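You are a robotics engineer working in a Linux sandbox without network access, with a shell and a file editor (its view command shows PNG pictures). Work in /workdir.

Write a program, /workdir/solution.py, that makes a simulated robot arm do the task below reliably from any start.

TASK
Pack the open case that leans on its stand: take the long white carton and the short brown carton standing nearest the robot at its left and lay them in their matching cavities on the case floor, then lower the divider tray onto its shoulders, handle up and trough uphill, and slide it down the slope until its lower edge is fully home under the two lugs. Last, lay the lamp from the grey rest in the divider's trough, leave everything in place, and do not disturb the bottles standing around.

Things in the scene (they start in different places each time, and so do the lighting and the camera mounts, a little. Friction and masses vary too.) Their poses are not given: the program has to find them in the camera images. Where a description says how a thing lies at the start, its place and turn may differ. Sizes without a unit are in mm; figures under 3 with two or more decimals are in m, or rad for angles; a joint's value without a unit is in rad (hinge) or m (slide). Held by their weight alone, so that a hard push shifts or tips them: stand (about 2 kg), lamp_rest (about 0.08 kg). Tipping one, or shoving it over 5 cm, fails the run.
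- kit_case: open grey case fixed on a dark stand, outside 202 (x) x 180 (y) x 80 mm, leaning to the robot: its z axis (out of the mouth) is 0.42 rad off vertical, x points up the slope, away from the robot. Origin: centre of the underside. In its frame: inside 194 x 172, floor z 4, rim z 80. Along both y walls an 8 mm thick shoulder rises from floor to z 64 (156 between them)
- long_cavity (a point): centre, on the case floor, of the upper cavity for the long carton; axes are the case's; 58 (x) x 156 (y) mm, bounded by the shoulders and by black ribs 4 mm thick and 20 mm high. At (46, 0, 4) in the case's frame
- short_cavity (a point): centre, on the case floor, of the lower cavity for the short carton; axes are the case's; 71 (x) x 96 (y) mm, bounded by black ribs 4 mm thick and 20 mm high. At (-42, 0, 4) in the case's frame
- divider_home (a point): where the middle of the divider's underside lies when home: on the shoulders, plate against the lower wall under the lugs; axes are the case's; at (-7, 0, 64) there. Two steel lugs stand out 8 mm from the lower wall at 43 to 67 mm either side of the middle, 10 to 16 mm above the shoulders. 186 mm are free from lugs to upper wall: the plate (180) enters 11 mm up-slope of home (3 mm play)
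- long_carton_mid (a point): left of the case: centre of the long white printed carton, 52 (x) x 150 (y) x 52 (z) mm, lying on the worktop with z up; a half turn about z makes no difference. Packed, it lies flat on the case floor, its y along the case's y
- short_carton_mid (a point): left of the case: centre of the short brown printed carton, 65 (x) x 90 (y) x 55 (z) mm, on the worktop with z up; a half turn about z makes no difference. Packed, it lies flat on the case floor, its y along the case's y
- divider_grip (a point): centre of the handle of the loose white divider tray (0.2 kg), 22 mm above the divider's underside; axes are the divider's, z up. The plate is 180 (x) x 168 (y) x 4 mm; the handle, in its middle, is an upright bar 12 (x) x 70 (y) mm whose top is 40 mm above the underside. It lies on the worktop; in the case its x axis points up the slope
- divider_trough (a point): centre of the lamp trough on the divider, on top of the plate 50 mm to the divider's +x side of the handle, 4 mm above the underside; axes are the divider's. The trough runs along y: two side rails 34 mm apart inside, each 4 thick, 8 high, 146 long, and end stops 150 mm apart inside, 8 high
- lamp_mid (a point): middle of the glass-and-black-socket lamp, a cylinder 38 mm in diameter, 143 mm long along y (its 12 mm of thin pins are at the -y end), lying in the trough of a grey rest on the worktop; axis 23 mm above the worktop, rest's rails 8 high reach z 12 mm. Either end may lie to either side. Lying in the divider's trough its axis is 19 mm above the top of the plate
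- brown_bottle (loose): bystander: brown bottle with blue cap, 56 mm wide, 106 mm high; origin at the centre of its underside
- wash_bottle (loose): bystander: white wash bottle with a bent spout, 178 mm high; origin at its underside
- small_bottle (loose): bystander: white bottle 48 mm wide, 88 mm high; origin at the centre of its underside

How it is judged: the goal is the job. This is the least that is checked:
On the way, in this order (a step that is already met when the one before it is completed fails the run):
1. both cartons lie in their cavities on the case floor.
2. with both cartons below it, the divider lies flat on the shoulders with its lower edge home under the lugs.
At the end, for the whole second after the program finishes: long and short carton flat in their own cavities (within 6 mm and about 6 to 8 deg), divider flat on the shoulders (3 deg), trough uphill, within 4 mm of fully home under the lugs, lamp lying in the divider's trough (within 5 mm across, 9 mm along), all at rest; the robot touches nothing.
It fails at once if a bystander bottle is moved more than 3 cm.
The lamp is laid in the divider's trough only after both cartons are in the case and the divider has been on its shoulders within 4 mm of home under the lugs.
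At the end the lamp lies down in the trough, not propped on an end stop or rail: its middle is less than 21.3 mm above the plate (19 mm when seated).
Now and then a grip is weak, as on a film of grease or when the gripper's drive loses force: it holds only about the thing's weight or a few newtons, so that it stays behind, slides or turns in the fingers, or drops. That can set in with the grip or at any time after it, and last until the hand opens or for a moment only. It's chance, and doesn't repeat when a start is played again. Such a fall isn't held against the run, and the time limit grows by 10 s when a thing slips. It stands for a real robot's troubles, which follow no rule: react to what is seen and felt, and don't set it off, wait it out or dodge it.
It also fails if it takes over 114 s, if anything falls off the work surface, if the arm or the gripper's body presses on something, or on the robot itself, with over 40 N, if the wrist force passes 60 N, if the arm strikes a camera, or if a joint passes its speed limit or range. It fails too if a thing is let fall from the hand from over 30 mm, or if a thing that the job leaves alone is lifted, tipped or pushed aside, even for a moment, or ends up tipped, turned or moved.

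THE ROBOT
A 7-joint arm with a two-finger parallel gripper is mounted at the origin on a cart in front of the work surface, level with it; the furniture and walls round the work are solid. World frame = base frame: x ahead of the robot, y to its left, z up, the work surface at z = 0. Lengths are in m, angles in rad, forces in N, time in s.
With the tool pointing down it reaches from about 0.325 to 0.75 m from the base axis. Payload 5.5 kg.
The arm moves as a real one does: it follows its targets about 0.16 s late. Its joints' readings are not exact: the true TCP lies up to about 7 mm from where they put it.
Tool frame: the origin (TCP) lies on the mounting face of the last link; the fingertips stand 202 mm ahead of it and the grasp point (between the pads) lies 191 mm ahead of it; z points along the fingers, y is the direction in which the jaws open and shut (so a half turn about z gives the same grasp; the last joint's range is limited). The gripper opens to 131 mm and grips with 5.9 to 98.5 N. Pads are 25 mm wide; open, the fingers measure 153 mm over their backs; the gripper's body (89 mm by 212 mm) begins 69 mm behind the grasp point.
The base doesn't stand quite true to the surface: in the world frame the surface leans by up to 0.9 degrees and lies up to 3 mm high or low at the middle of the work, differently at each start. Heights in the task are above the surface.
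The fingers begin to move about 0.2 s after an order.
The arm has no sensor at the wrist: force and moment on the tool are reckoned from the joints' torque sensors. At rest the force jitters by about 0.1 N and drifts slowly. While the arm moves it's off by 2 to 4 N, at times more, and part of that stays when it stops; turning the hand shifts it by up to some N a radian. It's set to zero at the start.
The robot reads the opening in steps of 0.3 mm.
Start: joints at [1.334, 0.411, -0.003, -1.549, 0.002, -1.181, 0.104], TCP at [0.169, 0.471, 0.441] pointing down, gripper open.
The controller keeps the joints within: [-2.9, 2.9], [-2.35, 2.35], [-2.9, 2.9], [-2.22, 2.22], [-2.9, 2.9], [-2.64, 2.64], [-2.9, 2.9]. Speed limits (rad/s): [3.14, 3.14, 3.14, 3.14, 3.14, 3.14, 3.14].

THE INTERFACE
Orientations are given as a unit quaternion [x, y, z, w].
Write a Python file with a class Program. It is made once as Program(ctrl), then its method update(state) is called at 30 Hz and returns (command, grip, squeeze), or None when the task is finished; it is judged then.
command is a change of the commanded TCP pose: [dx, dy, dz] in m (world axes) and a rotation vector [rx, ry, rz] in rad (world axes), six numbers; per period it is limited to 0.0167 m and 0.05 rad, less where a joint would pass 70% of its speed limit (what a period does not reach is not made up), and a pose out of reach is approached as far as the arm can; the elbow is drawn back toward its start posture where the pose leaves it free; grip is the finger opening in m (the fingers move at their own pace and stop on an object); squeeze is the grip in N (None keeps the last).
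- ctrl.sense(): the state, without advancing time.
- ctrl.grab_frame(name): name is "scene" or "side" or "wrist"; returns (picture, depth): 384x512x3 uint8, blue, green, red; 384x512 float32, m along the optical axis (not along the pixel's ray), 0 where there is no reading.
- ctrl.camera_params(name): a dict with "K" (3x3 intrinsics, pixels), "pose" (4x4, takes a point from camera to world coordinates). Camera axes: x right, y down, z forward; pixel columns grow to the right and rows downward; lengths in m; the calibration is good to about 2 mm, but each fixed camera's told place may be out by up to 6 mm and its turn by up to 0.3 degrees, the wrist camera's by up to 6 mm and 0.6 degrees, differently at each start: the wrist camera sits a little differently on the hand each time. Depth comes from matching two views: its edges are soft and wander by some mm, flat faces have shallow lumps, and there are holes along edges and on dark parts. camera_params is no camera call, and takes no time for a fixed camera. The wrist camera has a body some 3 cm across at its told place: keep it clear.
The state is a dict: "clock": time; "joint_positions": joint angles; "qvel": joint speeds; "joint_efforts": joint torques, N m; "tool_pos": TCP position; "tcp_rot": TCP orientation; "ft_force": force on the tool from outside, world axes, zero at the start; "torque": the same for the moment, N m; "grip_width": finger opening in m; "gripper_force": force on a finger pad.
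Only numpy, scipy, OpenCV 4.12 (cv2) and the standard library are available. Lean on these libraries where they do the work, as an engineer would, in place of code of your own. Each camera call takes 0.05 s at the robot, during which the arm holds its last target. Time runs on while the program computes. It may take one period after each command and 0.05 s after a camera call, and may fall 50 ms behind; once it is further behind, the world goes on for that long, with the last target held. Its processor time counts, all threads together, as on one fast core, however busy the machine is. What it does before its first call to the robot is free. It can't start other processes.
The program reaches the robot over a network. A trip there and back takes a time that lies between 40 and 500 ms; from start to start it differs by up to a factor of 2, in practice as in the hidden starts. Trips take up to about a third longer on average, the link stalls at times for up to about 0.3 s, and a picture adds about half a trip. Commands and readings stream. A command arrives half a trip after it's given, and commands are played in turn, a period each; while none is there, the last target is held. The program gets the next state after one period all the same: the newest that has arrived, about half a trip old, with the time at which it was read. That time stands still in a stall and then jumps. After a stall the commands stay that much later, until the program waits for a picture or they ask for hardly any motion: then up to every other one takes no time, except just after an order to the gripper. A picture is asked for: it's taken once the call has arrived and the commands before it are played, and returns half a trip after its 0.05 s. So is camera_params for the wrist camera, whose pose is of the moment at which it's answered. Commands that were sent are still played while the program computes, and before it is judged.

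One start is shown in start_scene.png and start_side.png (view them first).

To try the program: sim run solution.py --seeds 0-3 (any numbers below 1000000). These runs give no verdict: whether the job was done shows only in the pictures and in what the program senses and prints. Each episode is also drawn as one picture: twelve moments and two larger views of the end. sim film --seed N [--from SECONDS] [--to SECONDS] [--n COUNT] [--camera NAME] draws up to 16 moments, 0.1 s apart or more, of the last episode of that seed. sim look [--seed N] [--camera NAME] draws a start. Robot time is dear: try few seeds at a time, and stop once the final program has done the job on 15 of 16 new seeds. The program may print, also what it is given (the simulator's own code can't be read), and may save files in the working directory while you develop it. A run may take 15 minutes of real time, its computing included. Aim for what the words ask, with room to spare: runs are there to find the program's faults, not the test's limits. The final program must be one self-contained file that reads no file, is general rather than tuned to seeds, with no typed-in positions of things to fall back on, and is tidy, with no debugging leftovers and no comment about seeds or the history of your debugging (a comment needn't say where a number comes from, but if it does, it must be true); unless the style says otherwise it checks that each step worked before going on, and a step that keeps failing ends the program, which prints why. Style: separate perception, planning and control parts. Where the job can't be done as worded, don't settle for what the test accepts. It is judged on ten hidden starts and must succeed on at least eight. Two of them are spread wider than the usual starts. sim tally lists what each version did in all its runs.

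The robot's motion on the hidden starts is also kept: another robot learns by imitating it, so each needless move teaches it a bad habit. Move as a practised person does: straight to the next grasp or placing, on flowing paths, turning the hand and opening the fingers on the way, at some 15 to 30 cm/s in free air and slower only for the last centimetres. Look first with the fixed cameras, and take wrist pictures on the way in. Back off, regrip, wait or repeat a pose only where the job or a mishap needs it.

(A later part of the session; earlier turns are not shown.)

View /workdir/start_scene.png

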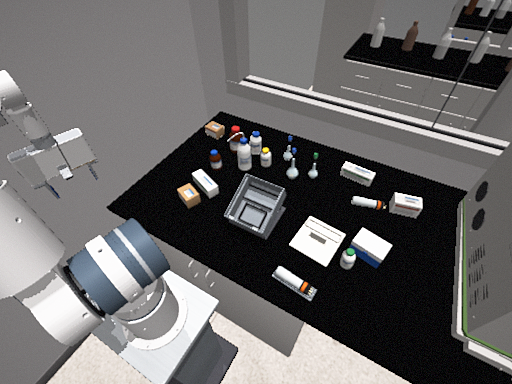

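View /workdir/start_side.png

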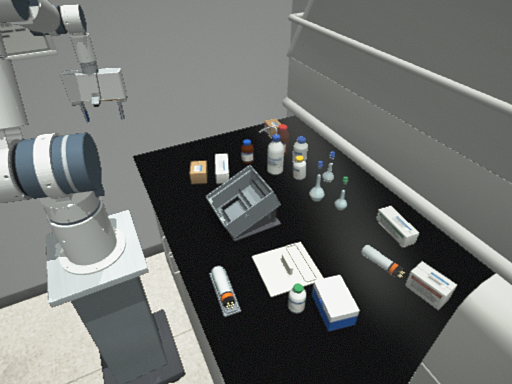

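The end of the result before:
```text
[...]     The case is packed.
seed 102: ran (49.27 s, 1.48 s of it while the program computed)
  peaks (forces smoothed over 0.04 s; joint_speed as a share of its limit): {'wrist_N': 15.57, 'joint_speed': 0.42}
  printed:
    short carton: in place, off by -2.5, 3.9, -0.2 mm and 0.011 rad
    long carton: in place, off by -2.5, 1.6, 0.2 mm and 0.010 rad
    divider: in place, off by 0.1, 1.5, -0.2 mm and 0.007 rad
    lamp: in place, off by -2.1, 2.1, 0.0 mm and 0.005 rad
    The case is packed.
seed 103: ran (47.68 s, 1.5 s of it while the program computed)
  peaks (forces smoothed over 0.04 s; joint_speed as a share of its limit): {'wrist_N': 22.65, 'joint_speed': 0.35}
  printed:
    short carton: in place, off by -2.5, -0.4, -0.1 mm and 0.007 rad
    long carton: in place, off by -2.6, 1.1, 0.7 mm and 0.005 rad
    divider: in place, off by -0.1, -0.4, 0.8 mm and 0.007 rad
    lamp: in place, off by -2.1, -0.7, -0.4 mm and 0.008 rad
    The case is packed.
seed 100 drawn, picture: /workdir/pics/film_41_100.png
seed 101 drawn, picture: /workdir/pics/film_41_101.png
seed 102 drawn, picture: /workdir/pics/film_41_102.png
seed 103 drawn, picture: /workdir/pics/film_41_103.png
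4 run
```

```bash
cd /workdir && cat > dev/ends.py <<'E'
import cv2,sys,glob,numpy as np,os
out=[]
for s in sys.argv[1:]:
    f=max(glob.glob(f'pics/film_*_{s}.png'),key=os.path.getmtime);im=cv2.imread(f)[675:]
    im=cv2.resize(im,None,fx=.8,fy=.8);cv2.putText(im,s,(380,30),0,.9,(0,255,255),2);out.append(im)
if len(out)%2: out.append(out[0]*0)
cv2.imwrite('pics/a.png',np.vstack([np.hstack(out[i:i+2]) for i in range(0,len(out),2)]))
E
python3 dev/ends.py 100 101 102 103
```

View /workdir/pics/a.png

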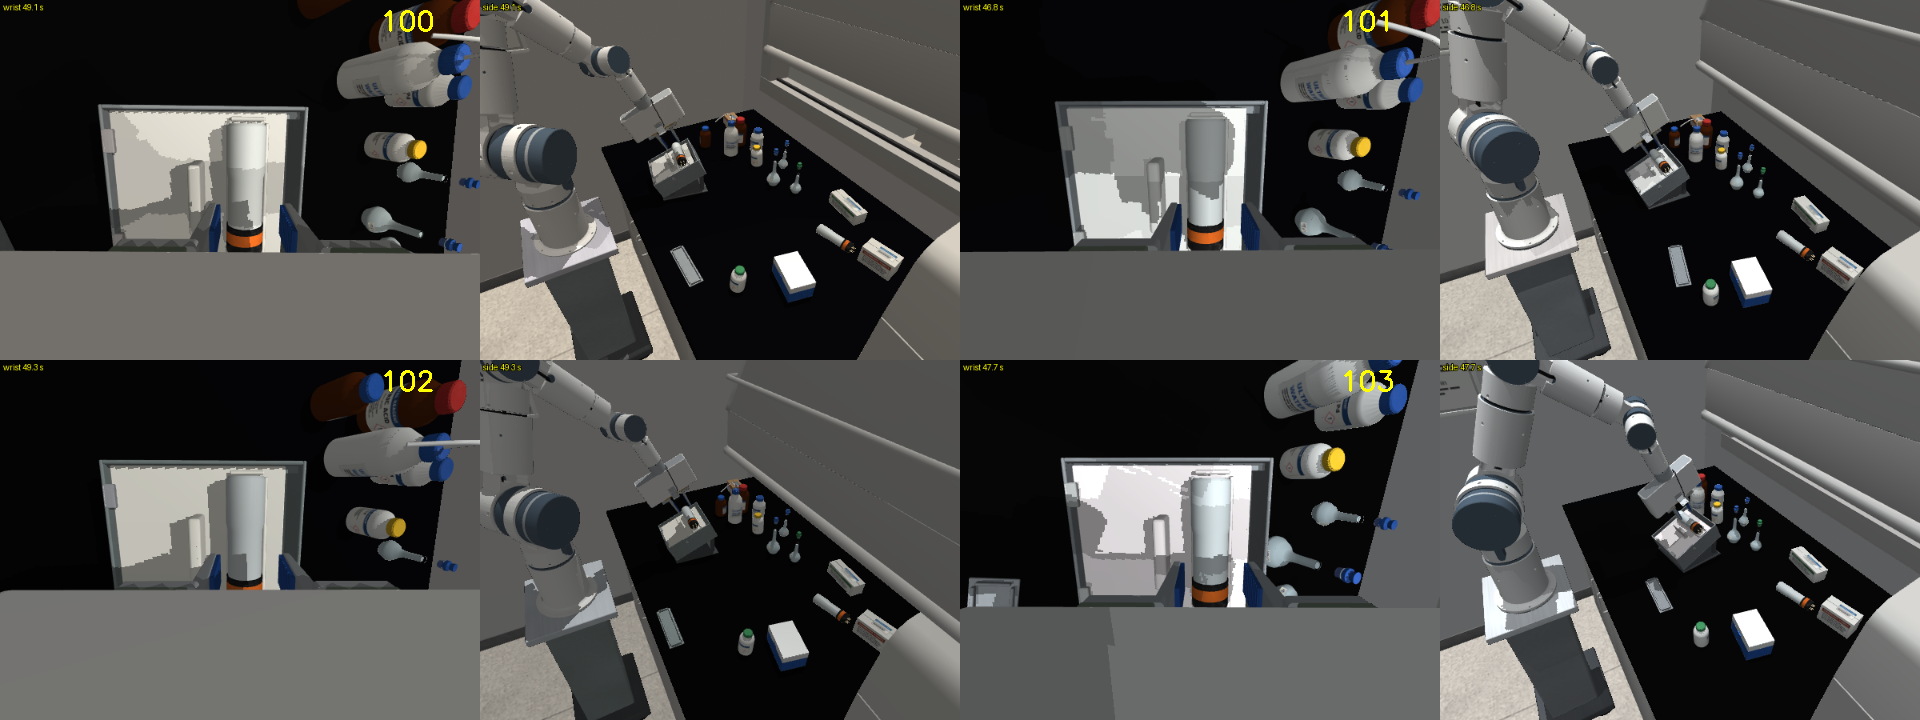

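```bash
cd /workdir && sim run solution.py --seeds 104-107 | grep -v drawn; sim run solution.py --seeds 108-111 | grep -v drawn
```

```text
seed 104: ran (57.33 s, 2.33 s of it while the program computed)
  peaks (forces smoothed over 0.04 s; joint_speed as a share of its limit): {'wrist_N': 30.47, 'joint_speed': 0.58}
  printed:
    short carton: it slipped out of the fingers
    short carton: carrying on from where it lies
    short carton: in place, off by -2.1, 1.8, 0.2 mm and 0.005 rad
    long carton: in place, off by -3.0, -0.3, 0.7 mm and 0.003 rad
    divider: it met something on the way in
    divider: in place, off by 0.3, 1.1, 1.1 mm and 0.003 rad
    lamp: in place, off by -1.9, 0.7, -0.4 mm and 0.011 rad
    The case is packed.
seed 105: ran (55.56 s, 1.86 s of it while the program computed)
  peaks (forces smoothed over 0.04 s; joint_speed as a share of its limit): {'wrist_N': 31.33, 'joint_speed': 0.65}
  printed:
    short carton: in place, off by -2.2, 0.7, -0.3 mm and 0.008 rad
    long carton: it slipped out of the fingers
    long carton: carrying on from where it lies
    long carton: in place, off by -2.5, 1.6, 0.8 mm and 0.009 rad
    divider: it met something on the way in
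    divider: in place, off by 0.0, 1.0, 0.6 mm and 0.006 rad
    lamp: in place, off by -2.1, 0.1, -0.4 mm and 0.013 rad
    The case is packed.
seed 106: ran (51.73 s, 1.52 s of it while the program computed)
  peaks (forces smoothed over 0.04 s; joint_speed as a share of its limit): {'wrist_N': 16.58, 'joint_speed': 0.36}
  printed:
    short carton: in place, off by -2.4, 2.3, -0.1 mm and 0.013 rad
    long carton: in place, off by -2.8, 1.5, 0.6 mm and 0.003 rad
    divider: in place, off by -0.7, 0.9, 0.8 mm and 0.014 rad
    lamp: in place, off by -2.0, 2.7, -0.3 mm and 0.008 rad
    The case is packed.
seed 107: ran (47.86 s, 1.4 s of it while the program computed)
  peaks (forces smoothed over 0.04 s; joint_speed as a share of its limit): {'wrist_N': 15.23, 'joint_speed': 0.57}
  printed:
    short carton: in place, off by -2.5, 0.5, -0.1 mm and 0.010 rad
    long carton: in place, off by -2.6, 2.0, 0.8 mm and 0.007 rad
    divider: in place, off by -0.0, 0.2, 0.4 mm and 0.007 rad
    lamp: in place, off by -2.1, 1.5, -0.6 mm and 0.008 rad
    The case is packed.
4 run
seed 108: ran (52.36 s, 1.72 s of it while the program computed)
  peaks (forces smoothed over 0.04 s; joint_speed as a share of its limit): {'wrist_N': 12.86, 'joint_speed': 0.45}
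  printed:
    short carton: in place, off by -2.3, 1.6, -0.1 mm and 0.006 rad
    long carton: in place, off by -2.6, 1.7, 0.5 mm and 0.005 rad
    divider: it slipped out of the fingers
    divider: carrying on from where it lies
    divider: it slipped out of the fingers
    divider: carrying on from where it lies
    divider: in place, off by -0.0, 1.5, 0.8 mm and 0.004 rad
    lamp: in place, off by -2.1, 2.2, -0.4 mm and 0.007 rad
    The case is packed.
seed 109: ran (45.98 s, 1.41 s of it while the program computed)
  peaks (forces smoothed over 0.04 s; joint_speed as a share of its limit): {'wrist_N': 13.68, 'joint_speed': 0.36}
  printed:
    short carton: in place, off by -2.7, 1.1, -0.2 mm and 0.010 rad
    long carton: in place, off by -2.6, 2.2, 0.5 mm and 0.007 rad
    divider: in place, off by 0.1, 0.6, 0.3 mm and 0.006 rad
    lamp: in place, off by -1.8, 1.5, -0.3 mm and 0.005 rad
    The case is packed.
seed 110: ran (45.64 s, 1.54 s of it while the program computed)
  peaks (forces smoothed over 0.04 s; joint_speed as a share of its limit): {'wrist_N': 14.82, 'joint_speed': 0.32}
  printed:
    short carton: in place, off by -2.0, 2.6, -0.2 mm and 0.012 rad
    long carton: in place, off by -2.6, 1.8, 1.0 mm and 0.007 rad
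    divider: in place, off by -0.1, 0.6, 0.9 mm and 0.007 rad
    lamp: in place, off by -2.2, 2.1, -0.2 mm and 0.006 rad
    The case is packed.
seed 111: ran (48.53 s, 1.57 s of it while the program computed)
  peaks (forces smoothed over 0.04 s; joint_speed as a share of its limit): {'wrist_N': 5.87, 'joint_speed': 0.35}
  printed:
    short carton: in place, off by -2.7, -0.4, 0.3 mm and 0.010 rad
    long carton: in place, off by -2.9, 0.6, 0.6 mm and 0.005 rad
    divider: it slipped out of the fingers
    divider: carrying on from where it lies
    divider: in place, off by -0.7, 1.0, 0.9 mm and 0.007 rad
    lamp: in place, off by -1.9, 1.1, -0.2 mm and 0.008 rad
    The case is packed.
4 run
```

```bash
cd /workdir && python3 dev/ends.py 104 105 106 107 108 109 110 111; sim film --seed 104 --from 35.5 --to 41.5 --n 16 --camera wrist; sim film --seed 105 --from 33.5 --to 39.5 --n 16 --camera wrist
```

View /workdir/pics/a.png

```text
picture: /workdir/pics/part_0_104.png
picture: /workdir/pics/part_1_105.png
```

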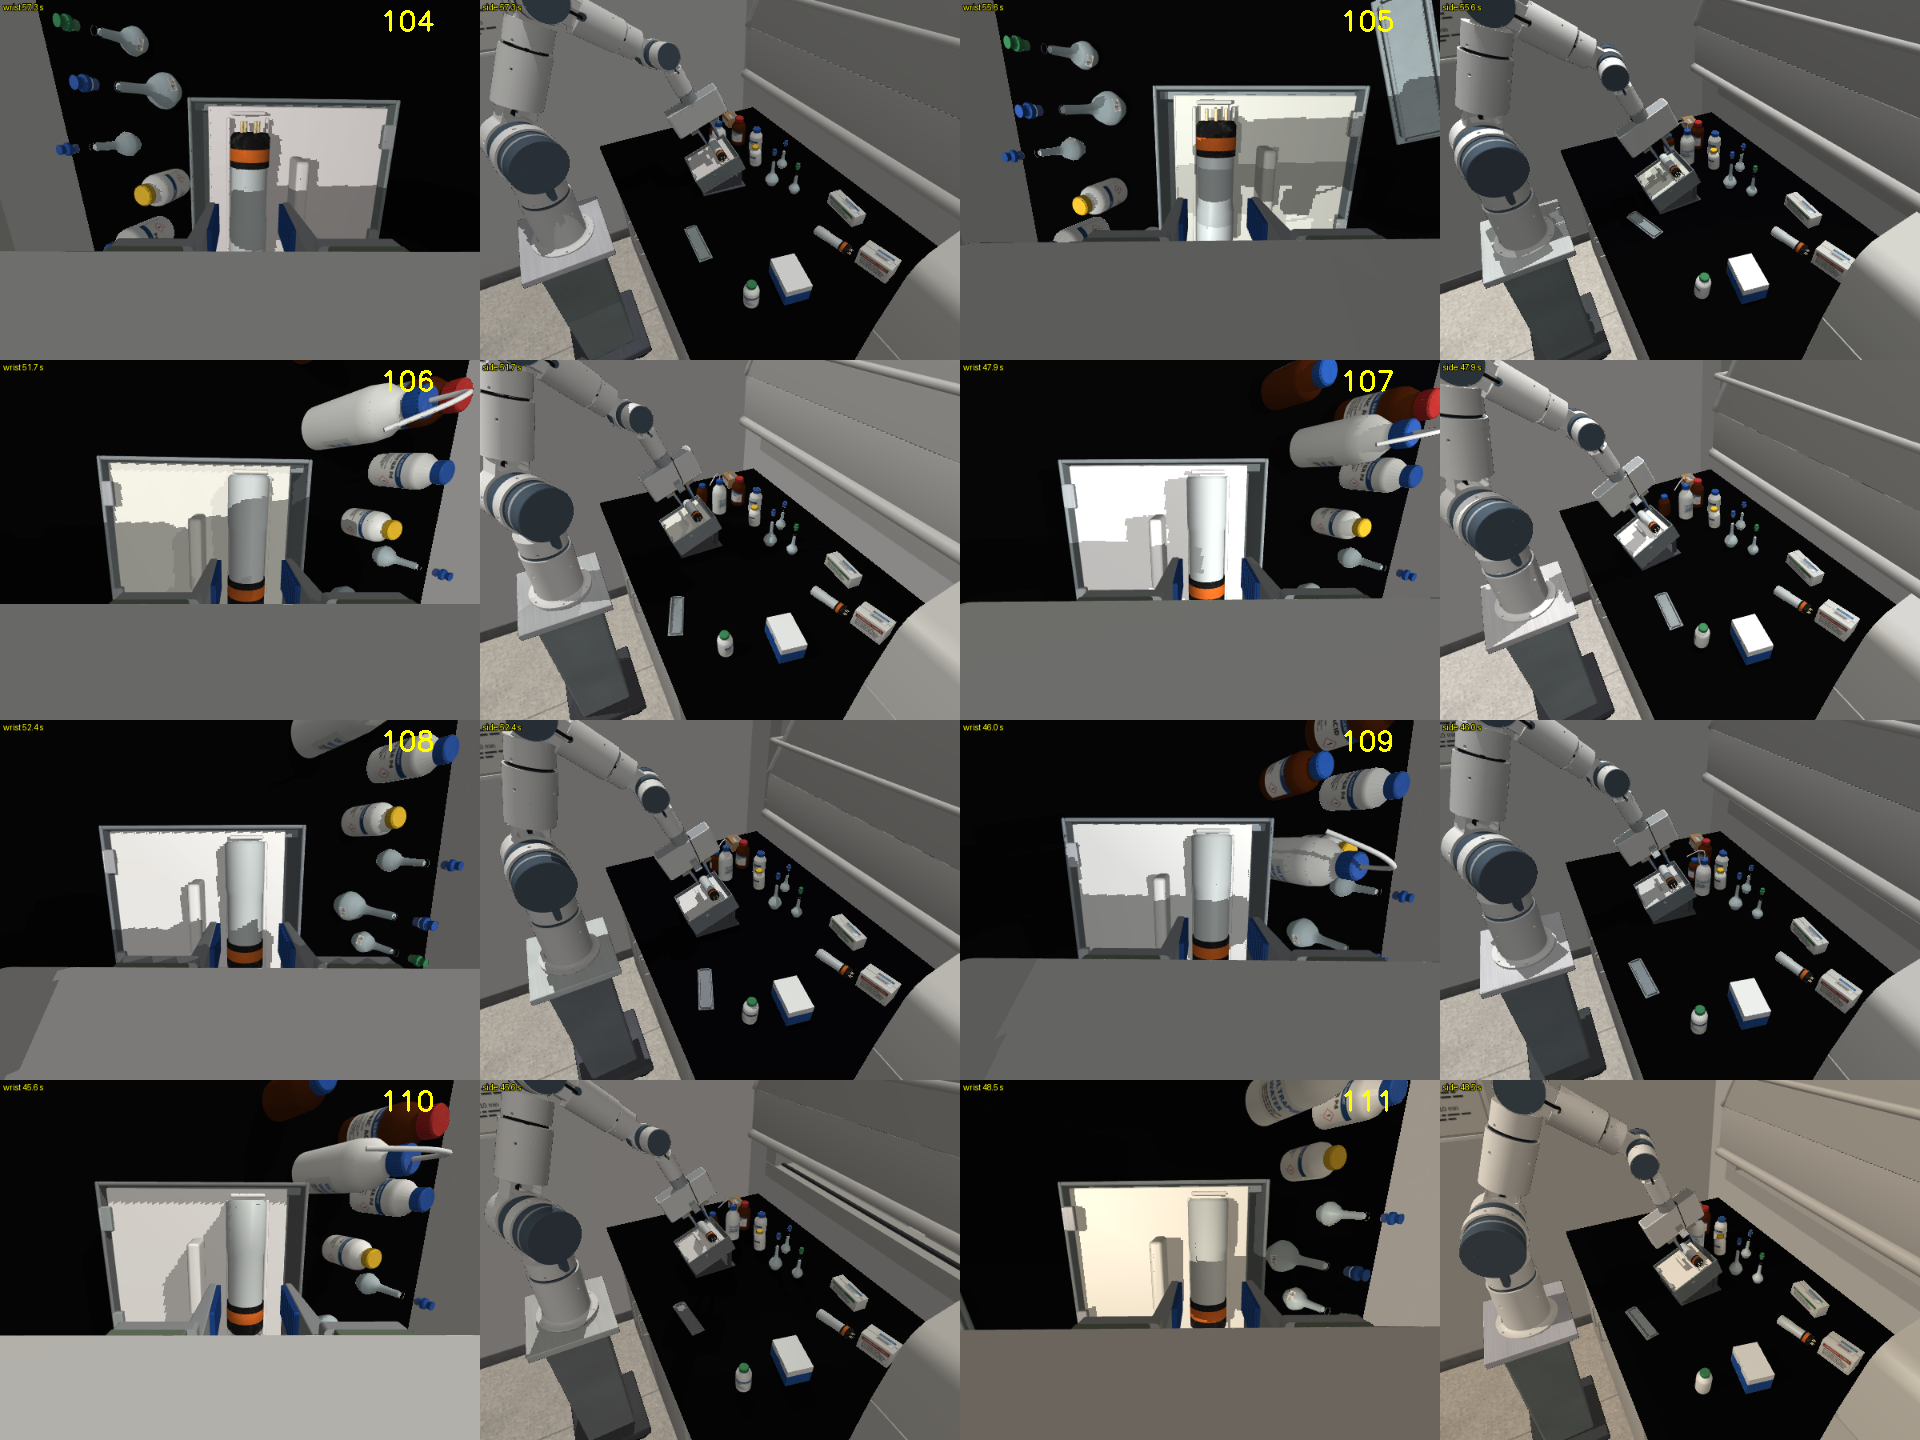

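View /workdir/pics/part_0_104.png

```bash
cd /workdir && sim run dev/wrap.py --seeds 104,105 > data/l0.txt; cut -c1-165 data/l0.txt
```

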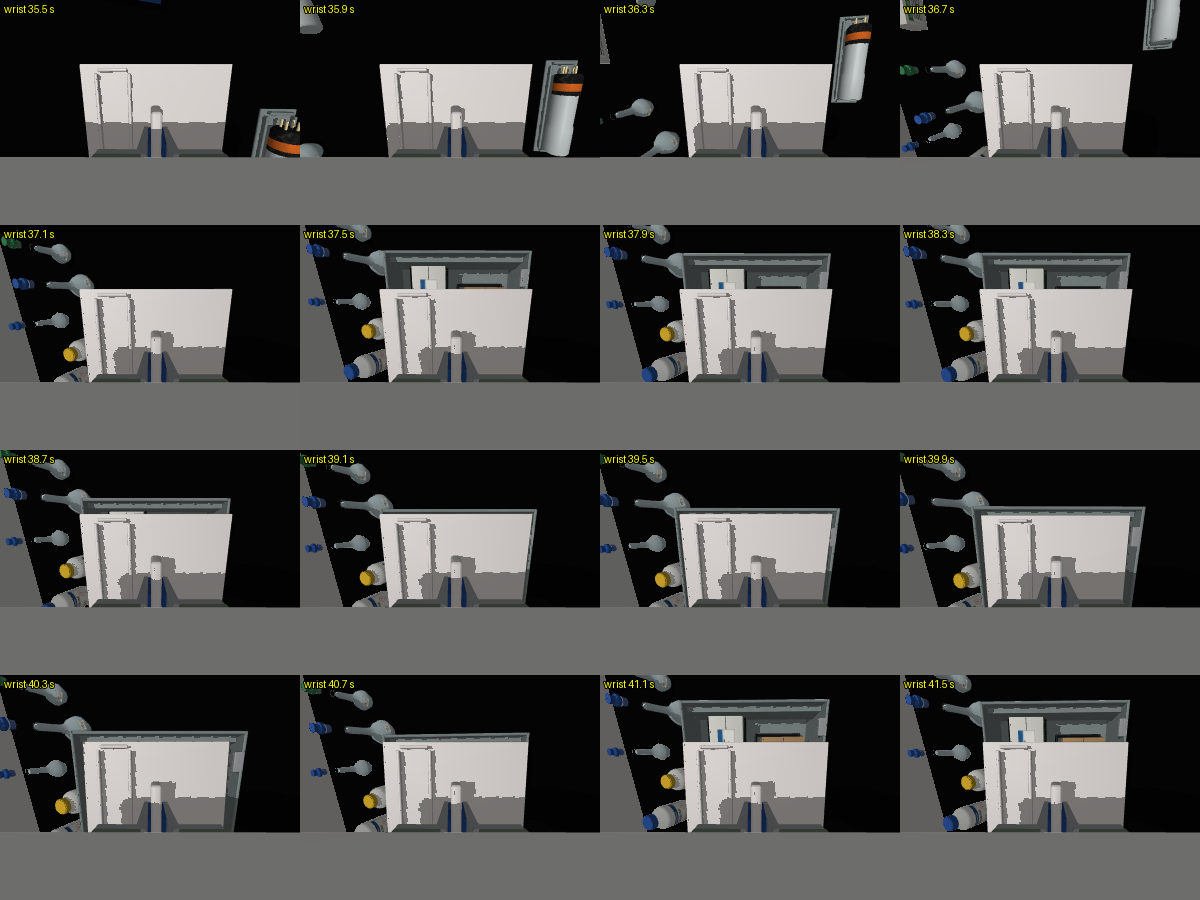

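```text
seed 104: ran (47.78 s, 1.66 s of it while the program computed)
  peaks (forces smoothed over 0.04 s; joint_speed as a share of its limit): {'wrist_N': 10.92, 'joint_speed': 0.38}
  printed:
          grasp short carton cost 0.60 at [ 0.  0. 11.] z [ 0.   0.3 -1. ] open 89 0.06s
       t=3.58 look [0.3 0.4 0.6] w 89.0 q [0.5, 1.0, 0.17, -0.86, -0.39, -1.49, -0.86]
          fit short carton score 0.98 moved [-5.2 -9.3  5.4] [-6.5 -3.5 19.6]
          grasp short carton cost 0.50 at [ 0.  0. 11.] z [ 0.  0. -1.] open 114 0.21s
       t=9.62 look [ 0.  -0.1 -0.2] w 89.8 q [0.52, 0.52, -0.32, -1.93, -0.03, -0.33, 0.45]
          fit short carton score 0.97 moved [0.7 0.2 1.5] [ -0.8 -45.4  -2.9]
          fit case score 0.99 moved [0.1 3.2 1.5] [11.4  2.3 -0.9]
       t=13.15 look [ 0.8  0.5 -0.8] w 100.1 q [0.62, 0.52, -0.43, -1.93, 0.09, -0.31, 0.36]
          fit case score 0.99 moved [-1.6 -1.   0.7] [-4.   5.4 -0. ]
          fit short carton score 0.99 moved [ 2.9 -0.3 -1.3] [  2.6 -29.1  -4. ]
    short carton: in place, off by -2.9, 0.3, 0.7 mm and 0.030 rad
          grasp long carton cost 0.00 at [ 0.  0. 11.] z [ 0.  0. -1.] open 76 0.02s
       t=15.82 look [ 0.2 -0.7  0.2] w 76.1 q [1.03, 0.71, -0.46, -1.55, 0.36, -0.97, 2.17]
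          fit long carton score 0.88 moved [-2.2  0.1  4.8] [-15.7  -9.6 -22.2]
          grasp long carton cost 0.00 at [ 0.  0. 11.] z [ 0.  0. -1.] open 76 0.02s
       t=20.04 look [0.3 0.2 0.1] w 51.9 q [0.37, 0.57, -0.25, -1.65, 0.01, -0.55, 1.9]
          fit long carton score 0.81 moved [ 0.1 -1.7  1.9] [-5.6  9.3 -3.6]
          fit long carton score 0.68 moved [0.1 0.  1.8] [-5.4  9.5 -8.6]
          fit long carton score 0.81 moved [ 0.1 -1.7 15.9] [-5.6  9.3 -3.6]
          fit long carton score 0.68 moved [ 0.1  0.  15.8] [-5.3  9.5 -8.4]
          fit long carton score 0.81 moved [-0.  2.  2.] [394.   15.1  -0.3]
          fit long carton score 0.74 moved [-0.1 -5.7  5.1] [394.2  15.8  -3.1]
          fit long carton score 0.80 moved [ 0.1  2.  15.9] [394.3   9.8  -1.3]
          fit long carton score 0.74 moved [ 0.1 -5.6 19. ] [394.5  10.3  -2.8]
          fit long carton score 1.00 moved [  0.4 -18.    8.4] [-402.7   -5.9   -2.3]
          fit case score 0.99 moved [ 3.7  4.9 -0.8] [ 1.3 -1.4 -0.8]
       t=24.56 look [ 0.7  0.2 -0.9] w 61.9 q [0.34, 0.52, -0.22, -1.67, -0.02, -0.56, 1.91]
          fit case score 0.98 moved [-3.6 -1.6  1.2] [1.1 7.9 2.7]
          fit long carton score 1.00 moved [ 2.9  0.2 -1.3] [-0.2  0.1  1.7]
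    long carton: in place, off by -2.9, -0.2, 0.7 mm and 0.002 rad
          grasp divider cost 0.00 at [ 0.  0. 23.] z [ 0.  0. -1.] open 36 0.02s
       t=27.07 look [0.4 0.6 1.1] w 36.1 q [-0.51, 0.88, 0.15, -1.07, -0.12, -1.21, 1.25]
          fit divider score 1.00 moved [5.  4.5 2.6] [8.7 3.6 6.8]
          grasp divider cost 0.00 at [ 0.  0. 23.] z [ 0.  0. -1.] open 36 0.01s
       t=31.75 look [-0.3 -0.7 -0.2] w 11.9 q [0.48, 0.55, -0.23, -1.76, -0.11, -0.48, 2.12]
          fit divider score 0.97 moved [-0.2  0.7 -0.3] [1.7 5.8 0.9]
          fit case score 0.97 moved [ 1.7  1.2 -1. ] [ 0. -0. -0.]
       t=36.42 look [ 0.6  0.8 -0.4] w 36.1 q [0.47, 0.49, -0.29, -1.83, -0.02, -0.45, 1.98]
          fit case score 0.96 moved [-0.8 -1.3  0.5] [-5.3 -1.1 -0.1]
          fit divider score 0.99 moved [0.2 1.7 1.1] [ 4.9 -0.3  0.2]
    divider: in place, off by 0.2, 1.5, 1.1 mm and 0.005 rad
          grasp lamp cost 0.00 at [0. 0. 3.] z [ 0.  0. -1.] open 60 0.04s
       t=38.87 look [0.5 0.9 0.8] w 60.1 q [-0.42, 0.56, -0.07, -1.7, 0.05, -0.88, 1.09]
          fit lamp score 1.00 moved [9.8 2.8 0.3] [ 16.7  -0.3 -31.2]
          grasp lamp cost 0.00 at [0. 0. 3.] z [ 0.  0. -1.] open 60 0.02s
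       t=43.48 look [ 0.1 -0.6  0.2] w 35.9 q [0.35, 0.53, -0.2, -1.67, -0.05, -0.56, 1.96]
          fit lamp score 1.00 moved [-0.6 -0.4 -0.3] [-5.   0.  -5.5]
          fit case score 0.97 moved [ 2.2  1.5 -0.2] [ 6.3 -5.2 -1. ]
       t=46.21 look [ 0.5  1.1 -0.7] w 45.9 q [0.34, 0.51, -0.19, -1.68, -0.04, -0.57, 1.94]
          fit case score 0.97 moved [-3.1 -1.2  0.4] [-1.4  4.3 -0.1]
          fit lamp score 1.00 moved [-1.5  0.7 -2.4] [ 7.2 -0.  -3.5]
          fit divider score 0.99 moved [-0.1  0.1 -0.5] [-4.3 -1.2  0.4]
    lamp: in place, off by -1.9, 0.6, -0.5 mm and 0.012 rad
    The case is packed.
    saved 647_22
seed 105: ran (48.52 s, 1.91 s of it while the program computed)
  peaks (forces smoothed over 0.04 s; joint_speed as a share of its limit): {'wrist_N': 13.85, 'joint_speed': 0.68}
  printed:
          grasp short carton cost 0.00 at [ 0.  0. 11.] z [ 0.  0. -1.] open 89 0.02s
       t=3.37 look [0.8 0.3 0.5] w 89.0 q [0.49, 0.6, -0.07, -1.57, 0.05, -0.97, -0.71]
          fit short carton score 0.97 moved [  4.8 -11.6   0.6] [26.  -5.8 47.5]
          grasp short carton cost 0.00 at [ 0.  0. 11.] z [ 0.  0. -1.] open 89 0.03s
       t=7.63 look [ 0.3  0.  -0.1] w 65.0 q [0.08, 0.3, -0.1, -2.13, 0.13, -0.3, -1.71]
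          fit short carton score 0.99 moved [-0.6  0.9  0.1] [-20.7   1.2  -5.8]
          fit case score 0.99 moved [ 3.1  6.9 -0.1] [-4.9  9.8 -9.8]
       t=11.44 look [-0.1 -0.4 -0.8] w 75.1 q [0.29, 0.33, -0.29, -2.06, 0.16, -0.37, -1.67]
          fit case score 0.99 moved [-1.4 -0.1  3.7] [ 3.1  2.2 -0.5]
          fit short carton score 1.00 moved [ 2.2 -1.3 -2.1] [10.9  8.4 -6.1]
    short carton: in place, off by -2.2, 1.3, -0.1 mm and 0.015 rad
          grasp long carton cost 0.00 at [ 0.  0. 11.] z [ 0.  0. -1.] open 76 0.03s
       t=13.91 look [ 0.6 -0.9  0.7] w 76.1 q [0.56, 0.81, 0.08, -1.14, -0.06, -1.19, -1.09]
          fit long carton score 0.97 moved [ 5.8 13.   1.9] [ 6.1  2.6 32.5]
          grasp long carton cost 0.00 at [ 0.  0. 11.] z [ 0.  0. -1.] open 76 0.02s
       t=18.73 look [ 0.2  0.6 -0.2] w 51.9 q [0.12, 0.39, -0.13, -1.83, 0.1, -0.51, -1.65]
          fit long carton score 0.98 moved [ 0.1 -1.4 -0.3] [ 1.4 28.7 -6.3]
          fit case score 0.98 moved [ 0.8  2.5 -4.7] [  6.5 -10.6   2.1]
       t=23.19 look [ 0.6 -0.2 -0.8] w 61.9 q [0.16, 0.36, -0.18, -1.86, 0.15, -0.48, -1.69]
          fit case score 0.98 moved [-1.8 -0.7  0.5] [-2.8  9.2 -0.8]
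          fit long carton score 1.00 moved [-2.8  1.5 -1.1] [-2.7 -5.8  2.1]
    long carton: in place, off by -2.8, 1.5, 0.9 mm and 0.007 rad
          grasp divider cost 0.00 at [ 0.  0. 23.] z [ 0.  0. -1.] open 36 0.02s
       t=25.28 look [ 0.3 -0.1  0.9] w 36.1 q [-0.43, 0.83, 0.08, -1.15, -0.06, -1.17, -1.91]
          fit divider score 1.00 moved [ 4.8  8.4 -0.2] [ 0.6 -5.4  6.6]
          grasp divider cost 0.00 at [ 0.  0. 23.] z [ 0.  0. -1.] open 36 0.02s
       t=29.67 look [-0.9 -0.3 -0.7] w 11.9 q [-0.04, 0.35, -0.07, -1.95, 0.17, -0.44, -1.82]
          fit divider score 0.98 moved [ 0.6 -2.  -0.2] [ 5.   2.1 -0.8]
          fit case score 0.95 moved [ 0.3 -0.9  0.5] [-0. -0. -0.]
       t=34.39 look [-0.1  0.1 -0.7] w 36.1 q [0.21, 0.33, -0.22, -1.99, 0.17, -0.42, -1.7]
          fit case score 0.93 moved [1.5 0.9 0.6] [ 0.7 -6.2  1.2]
          fit divider score 0.99 moved [-0.  -0.4  0.6] [ 0.2 -2.9 -0.9]
    divider: in place, off by -0.0, -0.4, 0.6 mm and 0.003 rad
          grasp lamp cost 0.60 at [0. 0. 7.] z [ 0.   0.3 -1. ] open 46 0.16s
       t=36.33 look [0. 0. 0.] w 45.9 q [-1.2, 0.36, 0.59, -2.06, 0.38, -0.85, -2.89]
          fit lamp score 0.99 moved [11.5  3.9 -2.6] [ 15.4  -0.4 -49.6]
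          grasp lamp cost 0.17 at [0. 0. 8.] z [ 0.  0. -1.] open 60 0.45s
       t=44.14 look [-0.6 -0.5 -0.9] w 35.6 q [0.3, 0.47, -0.4, -1.75, 0.36, -0.56, 1.29]
          fit lamp score 1.00 moved [-0.4 -2.3  1.3] [ 3.1 -0.  -5.3]
          fit case score 0.93 moved [-0.4  3.2 -1.2] [-3.4 -5.5  1.1]
       t=46.89 look [-0.3 -0.6 -1. ] w 45.9 q [0.26, 0.41, -0.29, -1.81, 0.22, -0.52, 1.41]
          fit case score 0.96 moved [-2.8 -1.   1.5] [-0.7  3.7 -1.1]
          fit lamp score 1.00 moved [-1.2  0.4 -2.4] [10.8 -0.  -2.2]
          fit divider score 0.99 moved [ 0.1 -0.4 -0.4] [-1.7  1.2 -3.6]
    lamp: in place, off by -1.9, 0.9, -0.5 mm and 0.013 rad
    The case is packed.
    saved 584_-51
seed 104 drawn, picture: /workdir/pics/film_51_104.png
seed 105 drawn, picture: /workdir/pics/film_51_105.png
2 run
```

View /workdir/pics/part_1_105.png

```bash
cd /workdir && python3 dev/entry.py 647_22 584_-51 | cut -c1-110; python3 dev/t11.py 647_22 584_-51; python3 dev/show.py 584_-51 7,8,9,10; cp pics/a.png pics/c.png
```

View /workdir/pics/c.png

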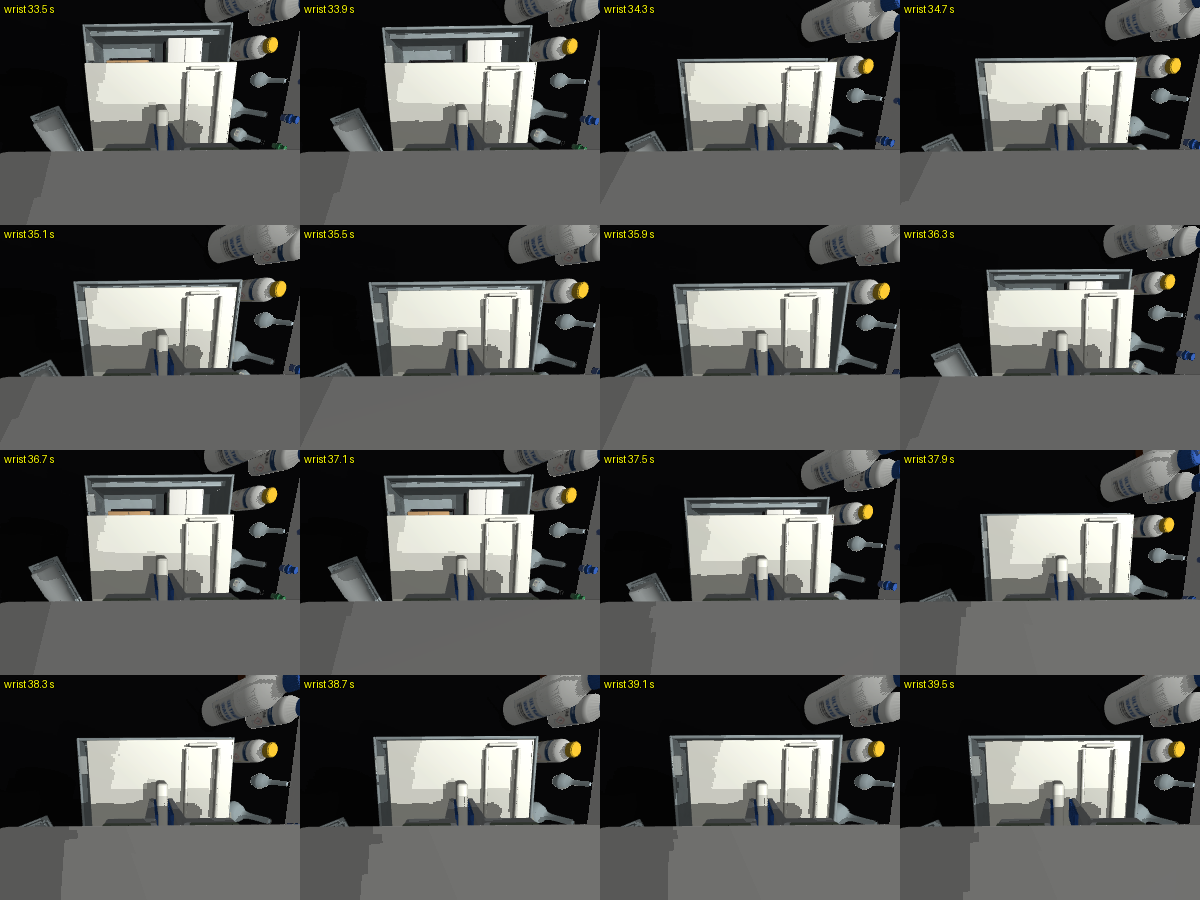

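```text
== 647_22 7
0.91 [ 4.  -0.  91.8] [  4.3   2.7 103.7] [-2.9  1.  -4. ] F [-2.3 -0.6 -1. ] 0 [-185   12   61  -53   48  125
1.02 [ 4.   0.  89.6] [  6.9   0.1 101.7] [ 1.1 -5.  -4.6] F [-3.1 -0.1 -0.2] 0 [-53  36  23  16  29 113 -68]
1.11 [ 4.   0.  87.4] [ 6.3  0.4 97.9] [ 2.2 -4.6 -2.4] F [-3.2  0.4 -0.8] 0 [-13  97  14 -10  34  46 -37]
1.21 [ 4.  -0.  85.2] [ 4.6  0.7 93.7] [ 1.6 -1.4 -0.5] F [-2.5  0.8 -0.9] 0 [ -4  77  -1  -3  24  51 -25]
1.30 [ 4. -0. 83.] [ 3.2  0.5 90.7] [0.9 0.8 0.2] F [-1.6 -0.1 -1.1] 0 [ -7  61   0   1  23  42 -21]
1.42 [ 4.  -0.  80.8] [ 2.   0.4 87.5] [0.5 2.7 0.6] F [-1.7 -0.  -1.4] 0 [-10  54  -1   1  24  38 -21]
1.51 [ 4.  -0.  78.6] [ 2.   0.5 85.3] [0.6 3.  0.6] F [-1.4 -0.3 -0.9] 0 [ -9  52   2  31  21  43 -21]
1.61 [ 4.  -0.  76.4] [ 3.1  1.  83.2] [1.4 1.5 0.7] F [-1.8 -0.6 -0.7] 0 [ -7  52   0  23  23  37 -20]
1.71 [ 4.  -0.  74.2] [ 3.3  1.3 81. ] [1.7 1.3 0.7] F [-2.1 -0.8 -0.7] 0 [ -7  52   0  17  25  38 -21]
1.81 [ 4. -0. 72.] [ 3.5  1.4 78.8] [1.9 1.2 0.5] F [-2.7 -0.9 -0.8] 0 [-11  51   0  15  24  35 -21]
1.91 [ 4.  -0.  69.8] [ 3.5  1.5 76.5] [2.  1.2 0.3] F [-2.1 -1.3 -0.7] 0 [ -8  51  -1  16  23  36 -20]
2.01 [ 4.  -0.  67.6] [ 3.5  1.5 74.3] [2.1 1.3 0.2] F [-1.9 -2.  -0.5] 0 [ -9  50  -2  14  22  35 -20]
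2.11 [ 4.  0. 66.] [ 3.6  1.5 72.1] [2.  1.2 0.3] F [-2.2 -1.2 -0. ] 0 [ -4  52  -9  17  25  40 -25]
2.22 [ 4.  -0.  65.5] [ 4.   1.4 69.9] [1.9 0.3 0.7] F [-2.6 -0.6 -0.4] 0 [ -5  50  -6  16  23  38 -20]
2.31 [ 4.  -0.  65.5] [ 4.1  1.2 68. ] [1.7 0.1 0.7] F [-3.1  0.3 -0.5] 22 [ -7  48  -7  13  23  31 -17]
2.41 [ 4.  -0.  65.5] [ 3.9  0.8 66.2] [1.2 0.4 0.3] F [-3.   0.3 -0.9] 22 [ -2  33 -10   9  23  18 -18]
2.51 [ 4.  -0.  65.5] [ 4.   0.5 65.5] [ 0.8  0.5 -0.1] F [-3.   0.4 -1.1] 22 [  1  12 -11   9  20   5 -17]
2.61 [ 4.  -0.  65.5] [ 4.3 -0.  65.4] [ 0.5  0.  -0.9] F [-3.3  0.3 -1. ] 22 [  0   3 -13   7  19   1 -17]
2.71 [ 3.9 -0.  65.5] [ 4.9 -0.4 65.6] [ 0.4 -1.  -1.6] F [-3.1  0.5  0.6] 22 [  1   4 -15  -1  20  13 -15]
== 584_-51 7
0.96 [ 4.   0.  90.6] [  8.6  -0.6 103. ] [ 3.7 -6.1  2. ] F [-1.8  0.1 -1.1] 0 [147 123 -45 -21 -27 131 117]
1.08 [ 4.  -0.  88.4] [ 6.4  0.3 97.1] [ 1.3 -2.5  1. ] F [-3.2 -0.4 -1.3] 0 [ -7 104  -3 -13  -1  87  11]
1.17 [ 4.   0.  86.2] [ 5.5 -0.3 93.9] [-0.5 -1.1  1. ] F [-3.6 -0.9 -1. ] 0 [ 5 64  5 -1  0 63  0]
1.27 [ 4.  0. 84.] [ 5.6 -0.8 91.7] [-1.8 -1.5  1.3] F [-3.3 -1.  -1.2] 0 [-1 49 -2 -1  0 50  1]
1.38 [ 4.   0.  81.8] [ 5.3 -0.5 89.4] [-1.6 -1.5  1.2] F [-3.1 -1.  -1.3] 0 [ -5  49   0  -2  45  44 -30]
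1.47 [ 4.   0.  79.6] [ 4.7 -1.1 87.4] [-2. -1. -0.] F [-3.6 -0.9 -1.4] 0 [-17  53  -1  -1  31  45 -29]
1.57 [ 4.   0.  77.4] [ 4.1 -1.8 85.2] [-2.7 -0.3 -1.2] F [-3.  -0.7 -0.8] 0 [-15  52   0   0  30  44 -27]
1.67 [ 4.   0.  75.2] [ 3.4 -2.6 83. ] [-3.4  0.4 -2.3] F [-3.3 -1.1 -1.1] 0 [-13  52   0   1  30  44 -26]
1.77 [ 4.  0. 73.] [ 2.9 -2.4 80.6] [-3.   1.1 -2.3] F [-3.3 -1.2 -0.7] 0 [ -8  52  28   2  28  42 -26]
1.87 [ 4.  -0.  70.8] [ 2.5 -1.4 78.1] [-1.8  2.  -1.4] F [-2.9 -0.8 -0.5] 0 [-11  52  17   5  28  38 -25]
1.98 [ 4.   0.  68.6] [ 3.4 -1.  75.7] [-1.3  0.8 -0.9] F [-2.4 -0.8 -0.1] 0 [-10  49  14  23  25  46 -24]
2.08 [ 4.   0.  66.6] [ 4.1 -0.8 73.6] [-1.1 -0.1 -0.7] F [-2.6 -1.2 -0.7] 0 [-10  52  12  13  26  41 -25]
2.17 [ 4.   0.  65.6] [ 4.4 -0.7 71.5] [-0.9 -0.4 -0.6] F [-2.9 -0.9 -0.8] 0 [-10  52  12  12  25  42 -24]
2.27 [ 4.  -0.  65.5] [ 4.6 -0.6 69.4] [-0.8 -0.7 -0.5] F [-3.1 -0.3 -0.4] 0 [-10  50  12  11  24  41 -23]
2.37 [ 4.  -0.  65.5] [ 4.6 -0.5 67.3] [-0.7 -0.6 -0.4] F [-3.  -0.1 -0.6] 22 [ -6  41   7   9  23  30 -21]
2.46 [ 4.  -0.  65.5] [ 4.6 -0.5 66.1] [-0.6 -0.5 -0.5] F [-2.8 -0.4 -0.9] 22 [ -1  22  -1   8  17  11 -21]
2.57 [ 4.  -0.  65.5] [ 4.8 -0.3 65.6] [-0.3 -0.8 -0.3] F [-3.   0.2 -0.9] 22 [  0   4  -1   6  15   1 -16]
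2.67 [ 4.  -0.  65.5] [ 5.1 -0.2 65.5] [ 0.1 -1.3 -0.3] F [-2.3 -0.1 -0. ] 22 [  0   1  -1  12  11  -6 -20]
2.77 [ 3.6  0.  65.5] [ 5.5 -0.  65.5] [ 0.4 -2.  -0.3] F [-3.1  0.2  1.5] 22 [ -1   4   1   4  15  -9 -11]
== 647_22
1 90 True [-0. -0.  0.] [0. 0. 0.] 0.99
2 100 False [-1.2 -0.7  0.7] [-4.   5.4 -0. ] 0.99
4 52 True [ 2.4  4.1 -0.1] [-2.7  4.  -0.8] 0.99
5 62 False [-0.6  2.4  1.1] [-1.5 11.9  1.8] 0.98
7 12 True [1.  3.7 0.1] [-1.5 11.9  1.8] 0.97
8 36 False [0.2 2.8 0.6] [-6.9 10.8  1.8] 0.96
10 36 True [1.9 3.8 0.4] [-0.5  5.6  0.8] 0.97
11 46 False [-0.8  2.7  0.8] [-1.9  9.9  0.7] 0.97
== 584_-51
1 65 True [-0.  0. -0.] [0. 0. 0.] 0.99
2 75 False [-1.2 -0.4  3.7] [ 3.1  2.2 -0.5] 0.99
4 52 True [-1.3  1.6 -0.9] [ 9.6 -8.4  1.6] 0.98
5 62 False [-2.4  1.1 -0.5] [6.8 0.8 0.8] 0.98
7 12 True [-2.1  0.2  0. ] [6.8 0.8 0.8] 0.95
8 36 False [-1.1  1.   0.7] [ 7.6 -5.4  1.9] 0.93
10 36 True [-1.9  4.5 -0.5] [  4.2 -10.9   3. ] 0.93
11 46 False [-4.5  3.5  0.9] [ 3.5 -7.2  1.8] 0.96
```

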